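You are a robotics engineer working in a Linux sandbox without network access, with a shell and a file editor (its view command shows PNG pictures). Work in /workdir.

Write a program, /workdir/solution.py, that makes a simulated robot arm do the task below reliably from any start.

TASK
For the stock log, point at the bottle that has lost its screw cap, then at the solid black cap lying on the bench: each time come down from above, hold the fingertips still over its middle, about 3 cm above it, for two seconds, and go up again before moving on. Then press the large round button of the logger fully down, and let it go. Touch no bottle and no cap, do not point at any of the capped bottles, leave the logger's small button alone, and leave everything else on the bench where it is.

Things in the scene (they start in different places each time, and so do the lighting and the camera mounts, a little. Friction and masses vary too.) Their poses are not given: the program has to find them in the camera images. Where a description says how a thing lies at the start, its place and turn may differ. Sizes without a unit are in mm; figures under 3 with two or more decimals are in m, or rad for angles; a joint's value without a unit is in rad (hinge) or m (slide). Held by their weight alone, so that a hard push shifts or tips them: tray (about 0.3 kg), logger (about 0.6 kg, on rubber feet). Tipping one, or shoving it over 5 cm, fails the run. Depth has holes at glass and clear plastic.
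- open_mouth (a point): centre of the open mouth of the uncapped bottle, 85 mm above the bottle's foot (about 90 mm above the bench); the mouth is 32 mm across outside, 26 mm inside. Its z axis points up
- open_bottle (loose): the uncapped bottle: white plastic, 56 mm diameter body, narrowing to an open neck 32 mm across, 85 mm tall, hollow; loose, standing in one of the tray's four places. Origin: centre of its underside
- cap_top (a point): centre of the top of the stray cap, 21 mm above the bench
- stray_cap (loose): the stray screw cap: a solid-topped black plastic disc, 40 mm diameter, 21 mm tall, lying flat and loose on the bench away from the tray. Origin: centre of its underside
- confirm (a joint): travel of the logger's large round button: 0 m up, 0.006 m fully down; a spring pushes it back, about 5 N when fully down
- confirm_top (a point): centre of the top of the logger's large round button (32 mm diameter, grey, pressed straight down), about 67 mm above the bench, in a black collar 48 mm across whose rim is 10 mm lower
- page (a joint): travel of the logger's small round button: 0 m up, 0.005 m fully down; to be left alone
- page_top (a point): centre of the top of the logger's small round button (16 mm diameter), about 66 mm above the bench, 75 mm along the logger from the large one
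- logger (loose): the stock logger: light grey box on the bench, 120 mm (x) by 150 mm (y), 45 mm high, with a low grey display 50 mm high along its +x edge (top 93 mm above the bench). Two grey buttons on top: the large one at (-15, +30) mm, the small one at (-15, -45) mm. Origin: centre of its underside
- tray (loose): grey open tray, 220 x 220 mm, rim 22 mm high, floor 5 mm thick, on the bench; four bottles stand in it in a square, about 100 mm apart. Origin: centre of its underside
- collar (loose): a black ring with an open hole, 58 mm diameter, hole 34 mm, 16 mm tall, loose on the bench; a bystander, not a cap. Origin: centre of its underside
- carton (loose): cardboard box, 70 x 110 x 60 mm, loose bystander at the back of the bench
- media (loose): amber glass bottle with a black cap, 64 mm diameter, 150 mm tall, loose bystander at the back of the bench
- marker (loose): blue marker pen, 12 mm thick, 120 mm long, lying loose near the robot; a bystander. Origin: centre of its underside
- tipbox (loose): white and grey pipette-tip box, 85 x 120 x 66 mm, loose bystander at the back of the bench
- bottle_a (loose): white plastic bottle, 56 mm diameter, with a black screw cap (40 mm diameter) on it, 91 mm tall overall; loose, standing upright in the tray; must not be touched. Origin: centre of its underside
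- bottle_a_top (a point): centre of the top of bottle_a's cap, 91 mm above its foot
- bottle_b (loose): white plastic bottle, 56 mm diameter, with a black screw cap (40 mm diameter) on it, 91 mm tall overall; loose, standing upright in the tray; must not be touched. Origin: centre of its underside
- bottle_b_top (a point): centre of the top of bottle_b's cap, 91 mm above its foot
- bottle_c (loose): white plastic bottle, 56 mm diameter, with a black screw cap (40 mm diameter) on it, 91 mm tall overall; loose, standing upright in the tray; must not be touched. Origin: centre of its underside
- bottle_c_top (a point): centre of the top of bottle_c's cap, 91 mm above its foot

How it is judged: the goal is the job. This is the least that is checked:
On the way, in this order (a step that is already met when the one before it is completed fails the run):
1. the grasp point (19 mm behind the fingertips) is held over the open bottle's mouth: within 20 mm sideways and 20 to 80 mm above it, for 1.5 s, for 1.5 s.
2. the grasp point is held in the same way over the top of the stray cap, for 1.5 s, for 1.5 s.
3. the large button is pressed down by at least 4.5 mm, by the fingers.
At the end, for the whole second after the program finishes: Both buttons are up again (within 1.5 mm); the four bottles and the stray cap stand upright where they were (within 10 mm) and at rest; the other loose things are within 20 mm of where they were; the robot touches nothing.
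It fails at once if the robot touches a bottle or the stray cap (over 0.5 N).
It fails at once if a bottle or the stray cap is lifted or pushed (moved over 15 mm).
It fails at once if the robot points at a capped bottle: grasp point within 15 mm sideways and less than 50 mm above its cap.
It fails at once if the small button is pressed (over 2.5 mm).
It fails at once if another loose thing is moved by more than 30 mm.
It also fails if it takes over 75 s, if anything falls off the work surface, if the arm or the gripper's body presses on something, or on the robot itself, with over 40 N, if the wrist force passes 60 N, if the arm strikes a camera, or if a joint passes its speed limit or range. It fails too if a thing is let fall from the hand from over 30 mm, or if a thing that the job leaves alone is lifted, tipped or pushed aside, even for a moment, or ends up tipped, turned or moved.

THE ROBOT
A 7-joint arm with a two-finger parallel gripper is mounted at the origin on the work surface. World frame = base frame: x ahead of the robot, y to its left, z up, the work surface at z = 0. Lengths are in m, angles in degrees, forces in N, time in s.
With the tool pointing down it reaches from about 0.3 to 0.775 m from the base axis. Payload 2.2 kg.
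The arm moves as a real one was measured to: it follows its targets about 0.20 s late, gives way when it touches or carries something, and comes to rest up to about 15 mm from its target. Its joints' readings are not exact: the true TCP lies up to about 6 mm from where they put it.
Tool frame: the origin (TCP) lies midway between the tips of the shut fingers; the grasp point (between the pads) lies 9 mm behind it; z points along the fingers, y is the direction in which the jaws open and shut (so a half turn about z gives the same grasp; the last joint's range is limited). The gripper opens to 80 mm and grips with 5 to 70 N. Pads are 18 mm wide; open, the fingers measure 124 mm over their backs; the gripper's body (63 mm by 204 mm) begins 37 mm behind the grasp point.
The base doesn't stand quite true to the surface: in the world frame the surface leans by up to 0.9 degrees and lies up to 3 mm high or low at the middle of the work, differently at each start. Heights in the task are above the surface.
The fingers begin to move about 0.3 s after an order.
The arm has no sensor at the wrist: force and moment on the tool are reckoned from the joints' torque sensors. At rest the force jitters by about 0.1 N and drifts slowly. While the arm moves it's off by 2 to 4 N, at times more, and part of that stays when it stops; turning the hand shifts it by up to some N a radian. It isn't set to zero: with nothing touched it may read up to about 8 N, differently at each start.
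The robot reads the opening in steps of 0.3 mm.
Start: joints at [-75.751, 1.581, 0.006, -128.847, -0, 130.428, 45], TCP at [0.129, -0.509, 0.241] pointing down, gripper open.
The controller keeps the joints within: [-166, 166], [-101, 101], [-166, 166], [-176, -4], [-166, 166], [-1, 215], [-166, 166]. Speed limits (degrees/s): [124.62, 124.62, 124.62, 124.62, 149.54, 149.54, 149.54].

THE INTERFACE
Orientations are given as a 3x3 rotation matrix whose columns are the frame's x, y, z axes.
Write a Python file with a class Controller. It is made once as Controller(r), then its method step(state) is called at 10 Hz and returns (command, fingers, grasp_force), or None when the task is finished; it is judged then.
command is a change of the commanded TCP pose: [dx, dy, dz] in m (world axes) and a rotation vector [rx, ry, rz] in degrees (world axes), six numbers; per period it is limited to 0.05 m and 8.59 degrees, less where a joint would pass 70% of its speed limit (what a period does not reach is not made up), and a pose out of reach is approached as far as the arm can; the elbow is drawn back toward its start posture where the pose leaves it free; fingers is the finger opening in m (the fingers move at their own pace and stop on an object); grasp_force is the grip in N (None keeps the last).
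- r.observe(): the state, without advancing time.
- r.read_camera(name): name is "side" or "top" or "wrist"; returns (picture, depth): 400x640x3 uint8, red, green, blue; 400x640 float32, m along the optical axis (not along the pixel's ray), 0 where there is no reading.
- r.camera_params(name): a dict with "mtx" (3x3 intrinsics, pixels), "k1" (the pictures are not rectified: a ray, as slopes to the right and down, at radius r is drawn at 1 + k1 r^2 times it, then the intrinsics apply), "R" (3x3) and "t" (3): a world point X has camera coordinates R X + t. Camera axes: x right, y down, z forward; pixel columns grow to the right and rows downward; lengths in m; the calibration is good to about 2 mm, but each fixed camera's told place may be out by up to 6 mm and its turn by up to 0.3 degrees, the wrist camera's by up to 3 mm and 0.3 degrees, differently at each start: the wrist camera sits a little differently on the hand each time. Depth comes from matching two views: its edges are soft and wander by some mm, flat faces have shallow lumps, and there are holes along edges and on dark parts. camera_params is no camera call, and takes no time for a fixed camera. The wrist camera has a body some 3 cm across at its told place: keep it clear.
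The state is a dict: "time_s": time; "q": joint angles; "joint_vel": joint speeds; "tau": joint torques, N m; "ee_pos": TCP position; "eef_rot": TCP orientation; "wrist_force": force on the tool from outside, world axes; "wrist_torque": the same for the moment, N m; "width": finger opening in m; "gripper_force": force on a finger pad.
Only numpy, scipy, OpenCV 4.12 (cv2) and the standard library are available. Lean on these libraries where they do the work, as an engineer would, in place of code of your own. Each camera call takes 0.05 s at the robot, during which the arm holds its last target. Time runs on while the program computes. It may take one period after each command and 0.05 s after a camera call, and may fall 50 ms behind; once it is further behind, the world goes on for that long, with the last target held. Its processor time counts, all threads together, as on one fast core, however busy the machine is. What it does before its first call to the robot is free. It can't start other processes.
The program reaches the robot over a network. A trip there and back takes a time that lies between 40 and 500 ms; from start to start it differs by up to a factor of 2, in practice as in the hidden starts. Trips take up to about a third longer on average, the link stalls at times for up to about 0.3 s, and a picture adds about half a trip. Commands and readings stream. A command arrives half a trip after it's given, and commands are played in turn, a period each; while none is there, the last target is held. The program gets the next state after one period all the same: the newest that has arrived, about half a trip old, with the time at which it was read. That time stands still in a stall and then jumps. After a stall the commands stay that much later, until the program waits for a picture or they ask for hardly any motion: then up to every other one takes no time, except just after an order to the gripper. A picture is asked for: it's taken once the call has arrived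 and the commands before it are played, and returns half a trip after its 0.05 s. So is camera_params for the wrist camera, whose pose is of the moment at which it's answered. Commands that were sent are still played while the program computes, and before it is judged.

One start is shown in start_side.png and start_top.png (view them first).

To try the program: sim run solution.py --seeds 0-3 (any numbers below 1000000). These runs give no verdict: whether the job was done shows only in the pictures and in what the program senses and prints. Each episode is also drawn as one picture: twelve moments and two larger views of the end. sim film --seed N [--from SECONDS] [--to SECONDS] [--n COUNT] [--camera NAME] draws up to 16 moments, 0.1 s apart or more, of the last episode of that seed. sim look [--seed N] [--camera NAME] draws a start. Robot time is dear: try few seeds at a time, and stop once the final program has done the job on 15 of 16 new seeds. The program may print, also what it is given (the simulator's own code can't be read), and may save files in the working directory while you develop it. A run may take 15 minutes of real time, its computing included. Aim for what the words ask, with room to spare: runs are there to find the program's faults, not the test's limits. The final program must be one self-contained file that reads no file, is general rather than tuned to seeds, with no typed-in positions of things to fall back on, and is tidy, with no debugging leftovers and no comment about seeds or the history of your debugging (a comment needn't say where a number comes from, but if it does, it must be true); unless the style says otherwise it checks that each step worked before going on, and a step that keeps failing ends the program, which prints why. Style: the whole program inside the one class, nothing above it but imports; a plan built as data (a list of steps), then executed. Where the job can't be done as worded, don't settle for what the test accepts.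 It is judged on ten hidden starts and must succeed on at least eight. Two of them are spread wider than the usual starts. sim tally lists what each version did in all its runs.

View /workdir/start_side.png

View /workdir/start_top.png

```bash
cd /workdir; ls -la; sim --help; sim run --help; sim look --help; nproc; python3 -c "import matplotlib; print('mpl')"
```

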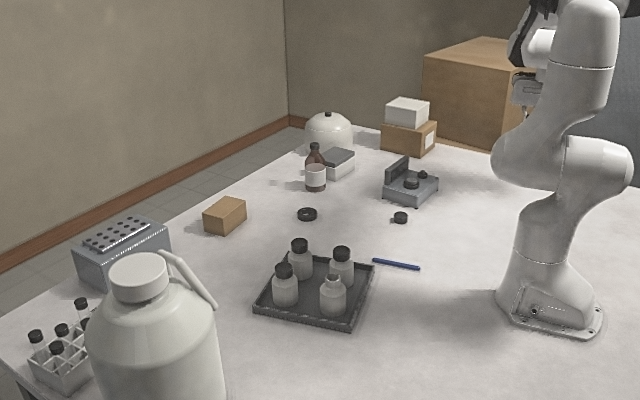

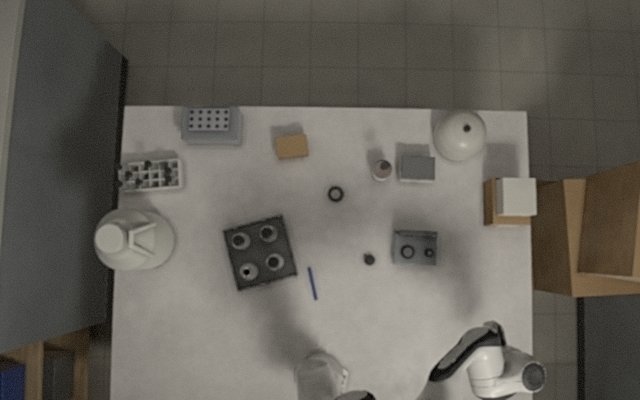

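```text
total 676
drwxr-xr-x  3 agent agent   4096 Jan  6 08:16 .
drwxr-xr-x 23 root  root    4096 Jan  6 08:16 ..
drwxr-xr-x  2 agent agent   4096 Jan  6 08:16 pics
-rw-r--r--  1 agent agent 337873 Jan  1  1970 start_side.png
-rw-r--r--  1 agent agent 337102 Jan  1  1970 start_top.png
usage: sim [-h] {run,look,film,tally} ...

positional arguments:
  {run,look,film,tally}

options:
  -h, --help            show this help message and exit
usage: sim run [-h] [--seeds SEEDS] [--film] program

positional arguments:
  program

options:
  -h, --help     show this help message and exit
  --seeds SEEDS
  --film
usage: sim look [-h] [--seed SEED] [--camera CAMERA]

options:
  -h, --help       show this help message and exit
  --seed SEED
  --camera CAMERA
4
Traceback (most recent call last):
  File "<string>", line 1, in <module>
    import matplotlib; print('mpl')
    ^^^^^^^^^^^^^^^^^
ModuleNotFoundError: No module named 'matplotlib'
```

```bash
cd /workdir; ls pics; for s in 1 2 3; do sim look --seed $s --camera top; done; sim look --seed 1 --camera wrist; ls pics; sim tally
```

```text
picture: /workdir/pics/look_1.png
picture: /workdir/pics/look_2.png
picture: /workdir/pics/look_3.png
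picture: /workdir/pics/look_4.png
look_1.png
look_2.png
look_3.png
look_4.png
no runs yet
```

```bash
cd /workdir; python3 -c "
import cv2,numpy as np
a=[cv2.imread(f'pics/look_{i}.png') for i in (1,2,3,4)]
print([x.shape for x in a])
cv2.imwrite('m.png',np.vstack([np.hstack(a[:2]),np.hstack(a[2:])]))"
```

View /workdir/m.png

```text
[(400, 640, 3), (400, 640, 3), (400, 640, 3), (400, 640, 3)]
```

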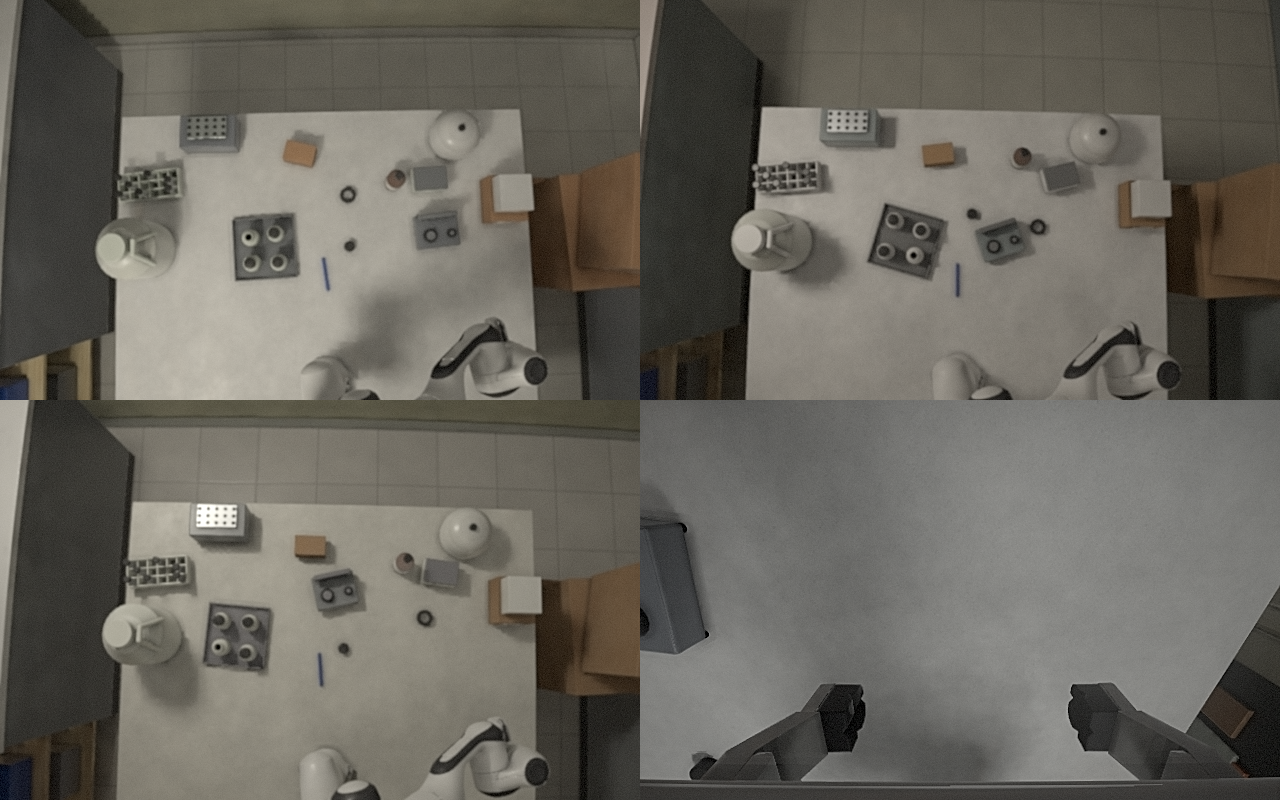

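```bash
cd /workdir; mkdir -p data; cat > probe.py <<'E'
import numpy as np, pickle, time
from scipy.spatial.transform import Rotation as Rot
class Controller:
    def __init__(s,r):
        s.r=r; s.log=[]; s.shots=[]; s.g=s.run(); s.st=r.observe()
        s.p=np.array(s.st['ee_pos']); s.R=np.array(s.st['eef_rot'])
    def step(s,st):
        s.st=st; s.log.append((dict(st),s.p.copy()))
        return next(s.g,None)
    def shot(s,n):
        t=s.r.observe()['time_s']
        im,d=s.r.read_camera(n); c=s.r.camera_params(n); o=s.r.observe()
        s.shots.append((n,im,d,c,o)); print(n,t,o['time_s'])
    def move(s,p,yaw,T):
        R=Rot.from_euler('z',yaw,degrees=True).as_matrix()@np.diag([1,-1,-1.])
        rv=Rot.from_matrix(R@s.R.T).as_rotvec(degrees=True); d=np.array(p)-s.p; n=int(T*10)
        u=np.linspace(0,1,n+1); u=np.diff(u*u*(3-2*u))
        for k in u:
            s.p=s.p+d*k
            yield np.r_[d*k,rv*k],0.,20
        s.R=R
        for i in range(12): yield np.zeros(6),0.,20
        print(p,np.round(s.st['ee_pos']-s.p,4),np.round(Rot.from_matrix(s.st['eef_rot']@R.T).as_rotvec(degrees=True),2),np.round(s.st['wrist_force'],1))
    def run(s):
        print(s.st)
        for n in ('top','side','wrist'):
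            s.shot(n); print(s.shots[-1][3])
        yield from s.move([.42,-.25,.28],0,2.5); s.shot('wrist')
        yield from s.move([.42,0,.28],0,1.5); s.shot('wrist')
        yield from s.move([.42,.25,.28],0,1.5); s.shot('wrist')
        yield from s.move([.45,.22,.18],0,1.); s.shot('wrist')
        yield from s.move([.45,-.05,.18],0,1.5); s.shot('wrist')
        yield from s.move([.47,-.25,.18],0,1.5); s.shot('wrist')
        pickle.dump((s.shots,s.log),open('data/p%d.pkl'%(time.time()*10%1e7),'wb'))
E
sim run probe.py --seeds 1-2; ls data
```

```text
seed 1: ran (20.49 s)
  peaks (forces smoothed over 0.04 s; joint_speed as a share of its limit): {'wrist_N': 0.93, 'joint_speed': 0.22}
  printed:
    {'time_s': 0.0, 'q': array([-7.57506359e+01,  1.60544699e+00,  5.84958057e-03, -1.28820037e+02,
            1.72705692e-04,  1.30423041e+02,  4.49998460e+01]), 'joint_vel': array([-0.07328129,  0.00207876,  0.07682703,  0.08439066,  0.05841812,
            0.07539719,  0.0289105 ]), 'tau': array([  0.77310917, -29.98627837,   0.79808237,  20.33249096,
             0.51820729,   1.95024742,   0.03676571]), 'ee_pos': array([ 0.12930919, -0.50895969,  0.24115586]), 'eef_rot': array([[ 2.46241039e-01, -9.69208621e-01, -5.50418731e-06],
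           [-9.69208620e-01, -2.46241039e-01,  4.25994796e-05],
           [-4.26431397e-05, -5.15503431e-06, -9.99999999e-01]]), 'wrist_force': array([ 0.23093186, -4.45148535, -1.63315309]), 'wrist_torque': array([ 0.01798099, -0.02340304,  0.04819471]), 'gripper_force': 0.0, 'width': 0.080512}
    top 0.0 0.1417
    {'mtx': array([[459.48151915,   0.        , 326.2274307 ],
           [  0.        , 459.48151915, 205.21267611],
           [  0.        ,   0.        ,   1.        ]]), 'k1': -0.07609120998973666, 'R': array([[-0.02011446, -0.99979279, -0.00312861],
           [-0.9944169 ,  0.02033032, -0.10354566],
           [ 0.10358781,  0.00102838, -0.99461978]]), 't': array([0.00967628, 0.58932912, 1.59431061])}
    side 0.1417 0.3417
    {'mtx': array([[521.30888258,   0.        , 318.25058193],
           [  0.        , 521.30888258, 199.52214878],
           [  0.        ,   0.        ,   1.        ]]), 'k1': -0.07532437209119901, 'R': array([[-0.82393903, -0.56661067, -0.00876499],
           [-0.26599652,  0.40036475, -0.87690017],
           [ 0.50037019, -0.72018082, -0.48059261]]), 't': array([0.47975346, 0.22939754, 1.11136589])}
    wrist 0.3417 0.625
    {'mtx': array([[284.23096903,   0.        , 317.76942963],
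           [  0.        , 284.23096903, 199.01460712],
           [  0.        ,   0.        ,   1.        ]]), 'k1': -0.013444740759090287, 'R': array([[-9.69220315e-01, -2.46194904e-01,  2.25370559e-04],
           [-2.31924194e-01,  9.13345744e-01,  3.34680027e-01],
           [-8.26023582e-02,  3.24326412e-01, -9.42331804e-01]]), 't': array([0.00527436, 0.45070625, 0.51336602])}
    [0.42, -0.25, 0.28] [-0.0024  0.0009 -0.0029] [-0.93 -0.38 -0.61] [ 1.   1.2 -2.5]
    wrist 4.325 4.6167
    [0.42, 0, 0.28] [ 0.0062  0.0003 -0.0029] [ 0.78 -0.03  0.62] [ 1.4 -0.5 -1.3]
    wrist 7.3167 7.6167
    [0.42, 0.25, 0.28] [-0.0039 -0.0024 -0.0027] [0.89 0.37 0.43] [ 1.3  0.  -1.3]
    wrist 10.3083 10.6167
    [0.45, 0.22, 0.18] [-0.0025 -0.0003 -0.0019] [ 0.17  1.21 -1.21] [ 1.5  0.1 -0.4]
    wrist 12.8167 13.125
    [0.45, -0.05, 0.18] [ 0.0034  0.0023 -0.0046] [ 0.53  1.17 -1.09] [ 1.2  0.  -2.5]
    wrist 15.825 16.15
    [0.47, -0.25, 0.18] [-0.0025  0.0014 -0.0019] [-1.02 -0.28 -0.22] [ 1.5 -1.  -1.3]
    wrist 18.8417 19.15
seed 2: ran (21.2 s)
  peaks (forces smoothed over 0.04 s; joint_speed as a share of its limit): {'wrist_N': 0.96, 'joint_speed': 0.22}
  printed:
    {'time_s': 0.0, 'q': array([-7.57496944e+01,  1.60579625e+00,  9.27342380e-03, -1.28819200e+02,
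           -5.17801786e-04,  1.30423257e+02,  4.50002603e+01]), 'joint_vel': array([ 0.04921408,  0.04128121,  0.0533402 , -0.04641133,  0.0467158 ,
            0.03954977,  0.00728092]), 'tau': array([-3.48737237e-03, -3.18122302e+01,  1.51843014e-02,  2.31050026e+01,
            2.07763436e-01,  2.65444207e+00,  5.99586317e-02]), 'ee_pos': array([ 0.12934834, -0.50895613,  0.24115934]), 'eef_rot': array([[ 2.46315425e-01, -9.69189719e-01, -9.74747711e-06],
           [-9.69189719e-01, -2.46315425e-01,  2.88361413e-05],
           [-3.03486456e-05,  2.34436821e-06, -1.00000000e+00]]), 'wrist_force': array([-0.2041045 , -0.99399636, -5.58577616]), 'wrist_torque': array([ 0.09530769, -0.42894537,  0.07134528]), 'gripper_force': 0.0, 'width': 0.080512}
    top 0.0 0.1667
    {'mtx': array([[459.48151915,   0.        , 326.2274307 ],
           [  0.        , 459.48151915, 205.21267611],
           [  0.        ,   0.        ,   1.        ]]), 'k1': -0.07609120998973666, 'R': array([[ 0.01452262, -0.99984913,  0.00952937],
           [-0.99309702, -0.01553262, -0.11626281],
           [ 0.11639328, -0.00777515, -0.99317277]]), 't': array([-0.02714957,  0.59654679,  1.59043242])}
    side 0.1667 0.3833
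    {'mtx': array([[521.30888258,   0.        , 318.25058193],
           [  0.        , 521.30888258, 199.52214878],
           [  0.        ,   0.        ,   1.        ]]), 'k1': -0.07532437209119901, 'R': array([[-0.81330953, -0.58181155, -0.00478789],
           [-0.27814083,  0.39601225, -0.87510684],
           [ 0.51104333, -0.71040102, -0.48390609]]), 't': array([0.47814561, 0.24809202, 1.12032051])}
    wrist 0.3833 0.7333
    {'mtx': array([[284.23096903,   0.        , 317.76942963],
           [  0.        , 284.23096903, 199.01460712],
           [  0.        ,   0.        ,   1.        ]]), 'k1': -0.013444740759090287, 'R': array([[-9.69206964e-01, -2.46247459e-01,  2.23826387e-04],
           [-2.31973715e-01,  9.13331055e-01,  3.34685792e-01],
           [-8.26199534e-02,  3.24327879e-01, -9.42329757e-01]]), 't': array([0.00527396, 0.45070344, 0.51336834])}
    [0.42, -0.25, 0.28] [-0.0024  0.0009 -0.0029] [-0.94 -0.37 -0.61] [ 0.5 -0.  -3.9]
    wrist 4.4333 4.8167
    [0.42, 0, 0.28] [ 0.0062  0.0002 -0.0029] [ 0.74 -0.02  0.63] [-1.   0.2 -6.1]
    wrist 7.5167 7.8833
    [0.42, 0.25, 0.28] [-0.0039 -0.0023 -0.0027] [0.89 0.36 0.43] [-0.5 -0.8 -6.7]
    wrist 10.5833 11.0333
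    [0.45, 0.22, 0.18] [-0.0025 -0.0003 -0.0019] [ 0.18  1.21 -1.22] [-0.9 -0.9 -5.3]
    wrist 13.2333 13.5917
    [0.45, -0.05, 0.18] [ 0.0034  0.0023 -0.0046] [ 0.53  1.17 -1.1 ] [-0.6  0.5 -4.8]
    wrist 16.2917 16.65
    [0.47, -0.25, 0.18] [-0.0026  0.0013 -0.0019] [-1.08 -0.25 -0.23] [-0.6  1.  -5.7]
    wrist 19.35 19.8417
seed 1 drawn, picture: /workdir/pics/film_2_1.png
seed 2 drawn, picture: /workdir/pics/film_2_2.png
2 run
p2235333.pkl
p2235378.pkl
```

```bash
cd /workdir; cat > vis.py <<'E'
import pickle,sys,cv2,numpy as np
sh,log=pickle.load(open(sys.argv[1],'rb'))
def world(d,c):
    K=c['mtx'];v,u=np.mgrid[:400,:640]
    p=cv2.undistortPoints(np.stack([u,v],-1).reshape(-1,1,2).astype(float),K,np.array([c['k1'],0,0,0.])).reshape(400,640,2)
    X=np.dstack([p,np.ones((400,640))])*d[...,None]
    return (X-c['t'])@c['R']
rows=[]
for i in map(int,sys.argv[2:]):
    n,im,d,c,o=sh[i]
    W=world(d,c); z=cv2.applyColorMap(np.clip((W[...,2]+.02)/.14*255,0,255).astype('u1'),cv2.COLORMAP_TURBO); z[d==0]=255
    rows.append(np.hstack([im[...,::-1],z]))
    if n=='wrist':
        C=-c['R'].T@c['t']; print(o['eef_rot'].T@(C-o['ee_pos']))
cv2.imwrite('m.png',np.vstack(rows))
E
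python3 vis.py data/p2235333.pkl 0 1 4; cp m.png m1.png;python3 vis.py data/p2235333.pkl 5 6 7 8
```

View /workdir/m1.png

View /workdir/m.png

```text
[ 0.07139578 -0.00531145 -0.09175016]
[ 0.07139248 -0.0053191  -0.09175396]
[ 0.0713983  -0.00531581 -0.09176557]
[ 0.07139453 -0.00532168 -0.09176088]
[ 0.07139847 -0.00533527 -0.09177027]
```

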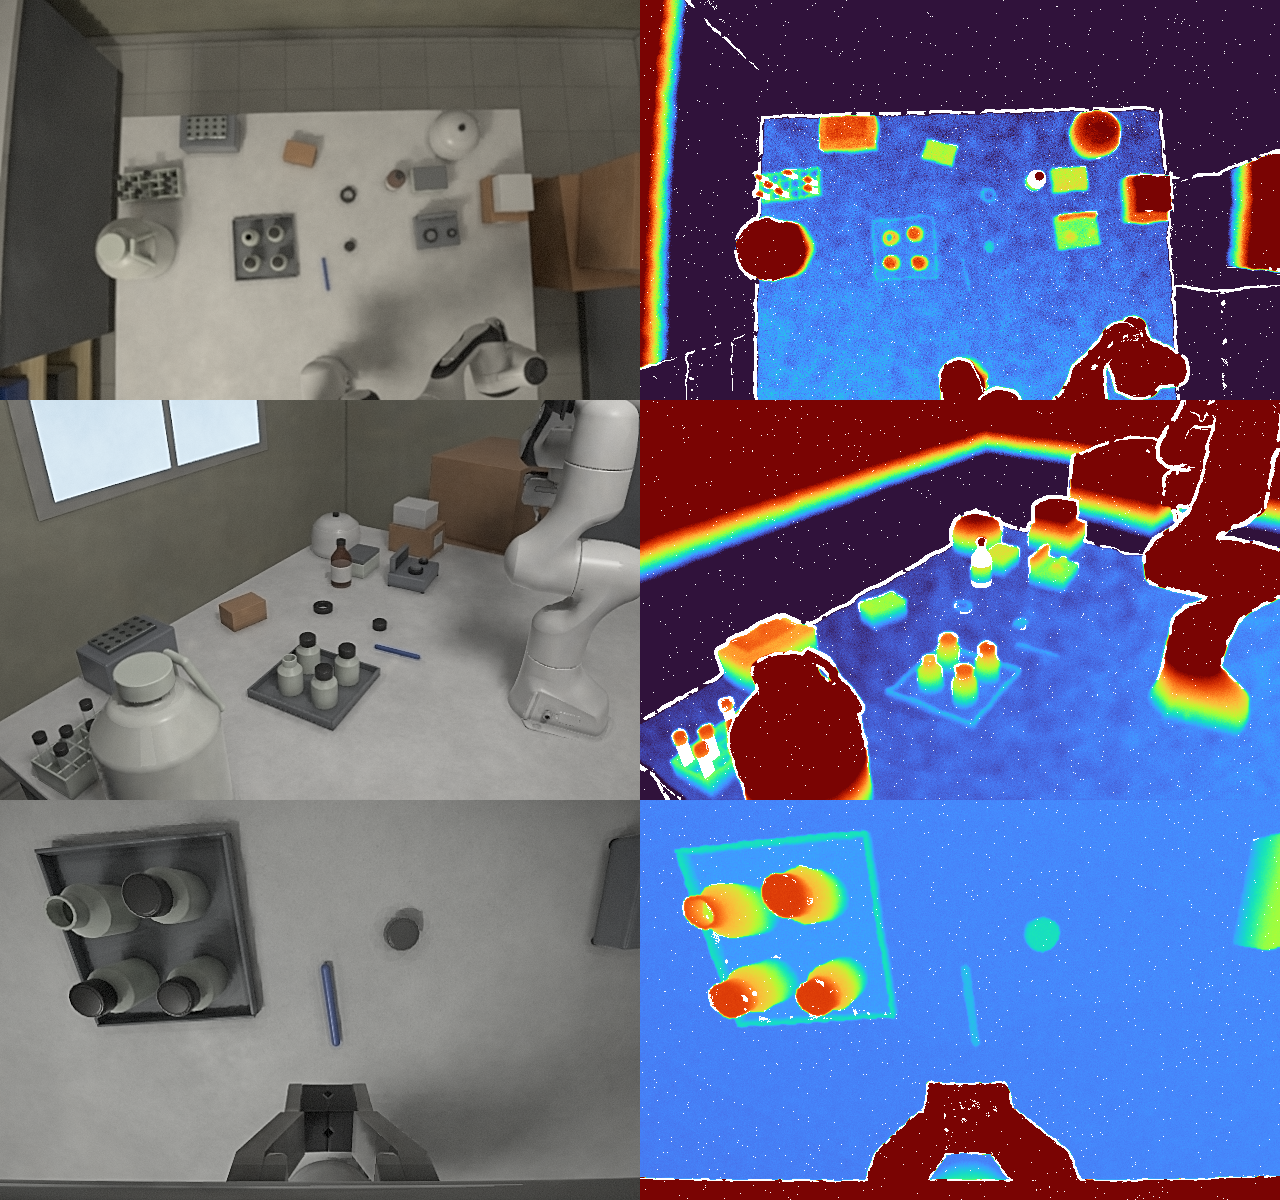

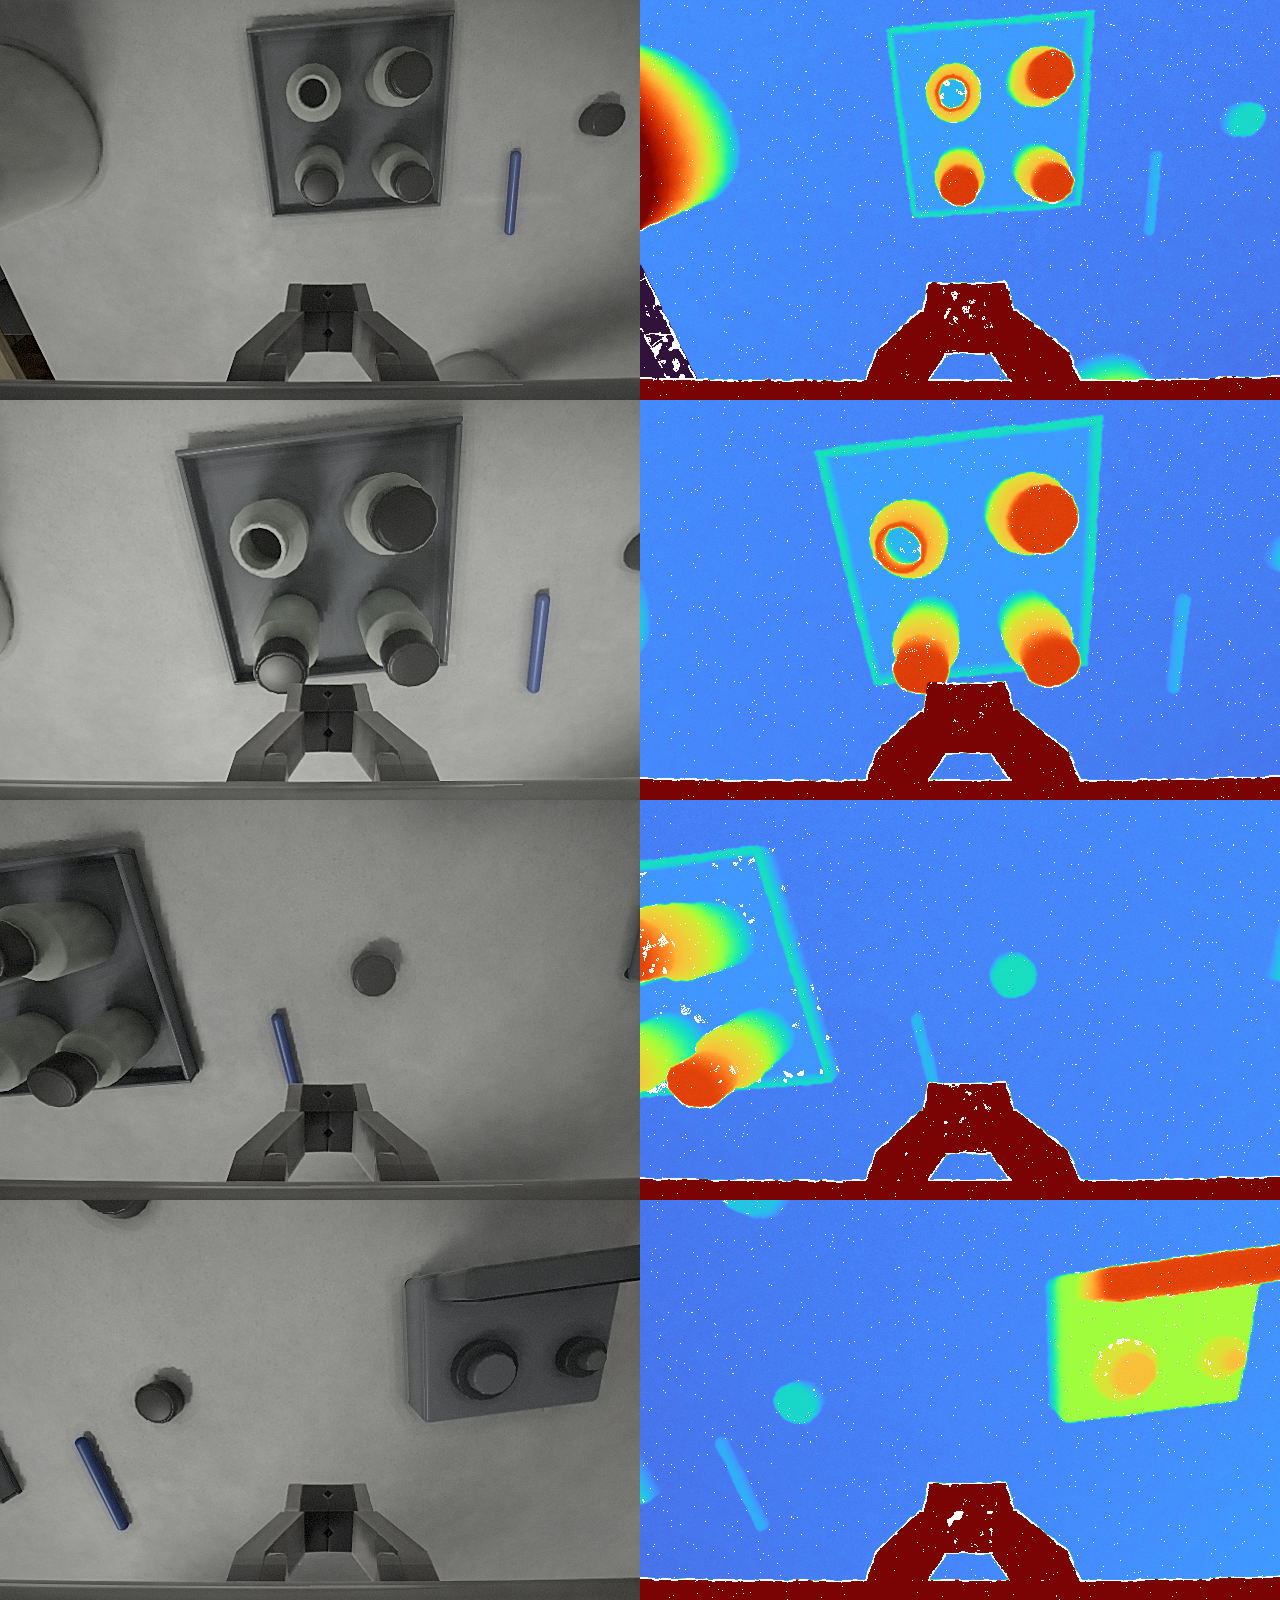

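```bash
cd /workdir; cat > an.py <<'E'
import pickle,sys,cv2,numpy as np
from scipy import ndimage as ni
np.set_printoptions(precision=4,suppress=True,linewidth=150)
def world(d,c):
    K=c['mtx'];v,u=np.mgrid[:400,:640]
    p=cv2.undistortPoints(np.stack([u,v],-1).reshape(-1,1,2).astype(float),K,np.array([c['k1'],0,0,0.])).reshape(400,640,2)
    X=np.dstack([p,np.ones((400,640))])*d[...,None]
    return (X-c['t'])@c['R']
for f in ('data/p2235333.pkl','data/p2235378.pkl'):
  sh,log=pickle.load(open(f,'rb'))
  for n,im,d,c,o in sh[3:]:
    W=world(d,c); T=(W-o['ee_pos'])@o['eef_rot']
    m=(d>0)&(np.abs(T[...,0])<.02)&(np.abs(T[...,1])<.02)&(T[...,2]<.03)&(T[...,2]>-.005)
    P=T[m]; print('tip',np.percentile(P,[1,50,99],axis=0).T.ravel())
    P=W[(d>0)&(abs(W[...,2])<.02)][::7]; k=np.ones(len(P),bool)
    A=np.c_[P[:,:2],np.ones(len(P))]
    for t in (.008,.004,.003,.002):
        co=np.linalg.lstsq(A[k],P[k,2],rcond=None)[0]; k=abs(A@co-P[:,2])<t
    H=W[...,2]-W[...,:2]@co[:2]-co[2]; print(' plane',co)
    for lo,hi in ((.017,.026),(.062,.072),(.084,.102)):
        L,N=ni.label((H>lo)&(H<hi)&(d>0))
        for i in range(1,N+1):
            m=L==i
            if m.sum()<150: continue
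            cc,r=cv2.minEnclosingCircle(W[m][:,:2].astype('f4'))
            if r<.026 and H[m].std()<.0045 and np.ptp(W[m][:,0])>.012: print('   ',lo,np.array(cc),round(2*r,4),np.percentile(H[m],[50,90]),m.sum())
E
python3 an.py
cat > grab.py <<'E'
import pickle,time
class Controller:
    def __init__(s,r): s.r=r
    def step(s,st):
        pickle.dump((s.r.read_camera('top'),s.r.camera_params('top')),open('data/top%d.pkl'%(time.time()*100%1e8),'wb'))
E
sim run grab.py --seeds 10-25 | tail -3
```

```text
tip [-0.0143  0.0061  0.0074 -0.019  -0.0019  0.0177 -0.005  -0.0037  0.0237]
 plane [-0.002  -0.011   0.0019]
    0.017 [ 0.4483 -0.0945] 0.0401 [0.0207 0.0219] 809
    0.062 [ 0.4977 -0.4487] 0.0166 [0.0657 0.067 ] 188
    0.062 [ 0.488  -0.3745] 0.0344 [0.0673 0.0683] 861
tip [-0.0159  0.0061  0.0074 -0.0175 -0.0019  0.0177 -0.005  -0.0036  0.0258]
 plane [ 0.0024 -0.0023  0.0026]
    0.017 [ 0.4579 -0.0889] 0.0405 [0.0211 0.0222] 832
    0.062 [0.4989 0.1697] 0.0512 [0.066  0.0697] 703
    0.062 [0.3999 0.1559] 0.0503 [0.0661 0.07  ] 479
    0.062 [0.3963 0.2492] 0.051 [0.0662 0.0701] 617
    0.084 [0.4984 0.1739] 0.0452 [0.0956 0.0967] 1597
    0.084 [0.4832 0.2594] 0.0371 [0.088  0.0901] 527
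    0.084 [0.3985 0.1589] 0.0451 [0.0957 0.0969] 1137
    0.084 [0.3938 0.2533] 0.0476 [0.0956 0.0969] 1135
tip [-0.0173  0.0057  0.0073 -0.0181 -0.0008  0.0181 -0.005  -0.0032  0.0249]
 plane [0.0023 0.0046 0.0013]
    0.017 [ 0.4655 -0.0845] 0.0413 [0.0209 0.022 ] 854
    0.062 [0.5066 0.177 ] 0.0518 [0.0654 0.0692] 603
    0.062 [0.4081 0.1624] 0.0512 [0.0656 0.0696] 492
    0.062 [0.4038 0.2551] 0.0517 [0.0652 0.069 ] 456
    0.084 [0.5061 0.1738] 0.0431 [0.0956 0.0967] 1739
    0.084 [0.4906 0.2618] 0.0326 [0.0886 0.0903] 283
    0.084 [0.406  0.1595] 0.0445 [0.0959 0.0969] 1239
    0.084 [0.4009 0.2549] 0.044 [0.0961 0.0971] 1178
tip [-0.013   0.0057  0.0073 -0.0192 -0.0023  0.0178 -0.005  -0.0031  0.0207]
 plane [0.0025 0.0045 0.0009]
    0.017 [0.4123 0.2504] 0.0486 [0.0215 0.0252] 181
    0.062 [0.5045 0.1745] 0.052 [0.0654 0.0688] 1093
    0.062 [0.4059 0.1596] 0.0509 [0.0658 0.0697] 999
    0.062 [0.4021 0.2529] 0.0513 [0.0657 0.0694] 918
    0.084 [0.5042 0.172 ] 0.0433 [0.0958 0.0968] 3693
    0.084 [0.4881 0.2607] 0.0331 [0.0892 0.0905] 761
    0.084 [0.4026 0.1575] 0.0472 [0.0956 0.0965] 2348
    0.084 [0.398  0.2531] 0.0472 [0.0957 0.0966] 2131
tip [-0.0149  0.0059  0.0075 -0.0182 -0.0001  0.0177 -0.005  -0.0032  0.0267]
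 plane [ 0.002  -0.0047  0.002 ]
    0.017 [ 0.4549 -0.0905] 0.04 [0.021  0.0219] 1432
    0.017 [0.403  0.2385] 0.0513 [0.0219 0.0253] 416
    0.062 [0.4958 0.1689] 0.0518 [0.0663 0.0704] 1821
    0.062 [0.3975 0.1542] 0.0515 [0.0663 0.0703] 1240
    0.062 [0.3863 0.2344] 0.0383 [0.0643 0.0668] 341
    0.084 [0.4931 0.1618] 0.0353 [0.0896 0.0944] 774
tip [-0.0149  0.006   0.0074 -0.017  -0.0008  0.0173 -0.005  -0.0035  0.0257]
 plane [-0.0012 -0.0102  0.0012]
    0.017 [ 0.4483 -0.0941] 0.0408 [0.0207 0.0217] 1247
    0.062 [ 0.5468 -0.3363] 0.0202 [0.0672 0.0712] 190
    0.062 [ 0.4957 -0.4485] 0.0173 [0.0657 0.0669] 374
    0.062 [ 0.4871 -0.3753] 0.0351 [0.0673 0.0683] 1489
tip [-0.0156  0.0053  0.0064 -0.0169 -0.      0.0178 -0.005  -0.0033  0.0259]
 plane [ 0.0142 -0.003  -0.0088]
    0.017 [ 0.5598 -0.0415] 0.04 [0.0207 0.022 ] 1054
    0.062 [ 0.4718 -0.1897] 0.0162 [0.0658 0.0671] 175
    0.062 [ 0.4447 -0.1197] 0.0336 [0.0673 0.0683] 707
tip [-0.0142  0.0054  0.0064 -0.0162 -0.      0.0171 -0.005  -0.0033  0.0218]
 plane [ 0.0185  0.0058 -0.0074]
    0.017 [ 0.5679 -0.0365] 0.0387 [0.0207 0.0219] 1070
    0.017 [0.5264 0.2212] 0.0497 [0.0215 0.0249] 209
    0.062 [0.4974 0.135 ] 0.0513 [0.0655 0.0694] 617
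    0.062 [ 0.4798 -0.1867] 0.0173 [0.0656 0.0671] 186
    0.062 [ 0.4522 -0.1162] 0.0352 [0.0673 0.0684] 734
    0.062 [0.4217 0.2554] 0.0515 [0.066  0.0701] 676
    0.062 [0.4123 0.1535] 0.0512 [0.0667 0.0707] 674
    0.084 [0.5288 0.2343] 0.0477 [0.0955 0.0968] 1886
    0.084 [0.4968 0.138 ] 0.0438 [0.0956 0.0967] 1541
    0.084 [0.4195 0.2606] 0.0483 [0.0955 0.0966] 1287
    0.084 [0.4102 0.1556] 0.0354 [0.0877 0.09  ] 332
tip [-0.0152  0.0052  0.0063 -0.0155  0.0002  0.0182 -0.0049 -0.0033  0.0263]
 plane [ 0.0185  0.0124 -0.0079]
    0.017 [ 0.5756 -0.0314] 0.0424 [0.0208 0.0221] 890
    0.062 [0.5352 0.2373] 0.0515 [0.0648 0.0686] 519
    0.062 [0.4281 0.2619] 0.0514 [0.0651 0.0689] 402
    0.084 [0.5358 0.2361] 0.0412 [0.0958 0.0969] 1884
    0.084 [0.5041 0.1395] 0.0436 [0.0954 0.0966] 1748
    0.084 [0.4261 0.2619] 0.0424 [0.0958 0.0968] 1262
    0.084 [0.4171 0.1592] 0.0329 [0.088  0.0898] 308
tip [-0.0165  0.0053  0.0065 -0.0168  0.0009  0.0183 -0.005  -0.0033  0.0259]
 plane [ 0.0187  0.0122 -0.0084]
    0.017 [ 0.5682 -0.0221] 0.032 [0.0195 0.0211] 464
    0.017 [0.4279 0.165 ] 0.0482 [0.0216 0.025 ] 190
    0.062 [0.4269 0.2603] 0.0506 [0.0656 0.0692] 970
    0.062 [0.4172 0.159 ] 0.0519 [0.0663 0.0706] 1282
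    0.084 [0.5337 0.2357] 0.0427 [0.0958 0.0968] 4449
    0.084 [0.5012 0.1377] 0.0446 [0.0956 0.0966] 3714
    0.084 [0.4224 0.2609] 0.0453 [0.0956 0.0964] 2388
    0.084 [0.4142 0.1577] 0.0357 [0.0882 0.09  ] 692
tip [-0.0164  0.0054  0.0064 -0.0166  0.0004  0.0175 -0.005  -0.0034  0.0273]
 plane [ 0.0181  0.003  -0.0082]
    0.017 [ 0.5655 -0.0372] 0.0391 [0.0207 0.0218] 2206
    0.017 [0.5287 0.2096] 0.0404 [0.0213 0.025 ] 501
    0.017 [0.3693 0.2712] 0.0464 [0.0202 0.0216] 162
    0.062 [ 0.5421 -0.15  ] 0.0517 [0.0672 0.0712] 184
    0.062 [0.4951 0.1336] 0.0515 [0.0662 0.07  ] 1662
    0.062 [ 0.4767 -0.1874] 0.0194 [0.0657 0.0668] 404
    0.062 [ 0.4506 -0.1174] 0.0343 [0.0673 0.0682] 1327
    0.084 [0.4931 0.1398] 0.051 [0.0953 0.0965] 3565
    0.084 [0.4053 0.1553] 0.04 [0.0877 0.0899] 877
tip [-0.0167  0.0052  0.0066 -0.0169 -0.0002  0.0182 -0.005  -0.0033  0.0252]
 plane [ 0.0149 -0.0022 -0.0096]
    0.017 [ 0.5585 -0.0407] 0.0413 [0.0207 0.0219] 1932
    0.062 [ 0.47   -0.1891] 0.0167 [0.0659 0.067 ] 308
    0.062 [ 0.4438 -0.1194] 0.0354 [0.067  0.0679] 1212
seed 25: ran (1.56 s)
  peaks (forces smoothed over 0.04 s; joint_speed as a share of its limit): {'wrist_N': 0.06, 'joint_speed': 0.0}
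16 run
```

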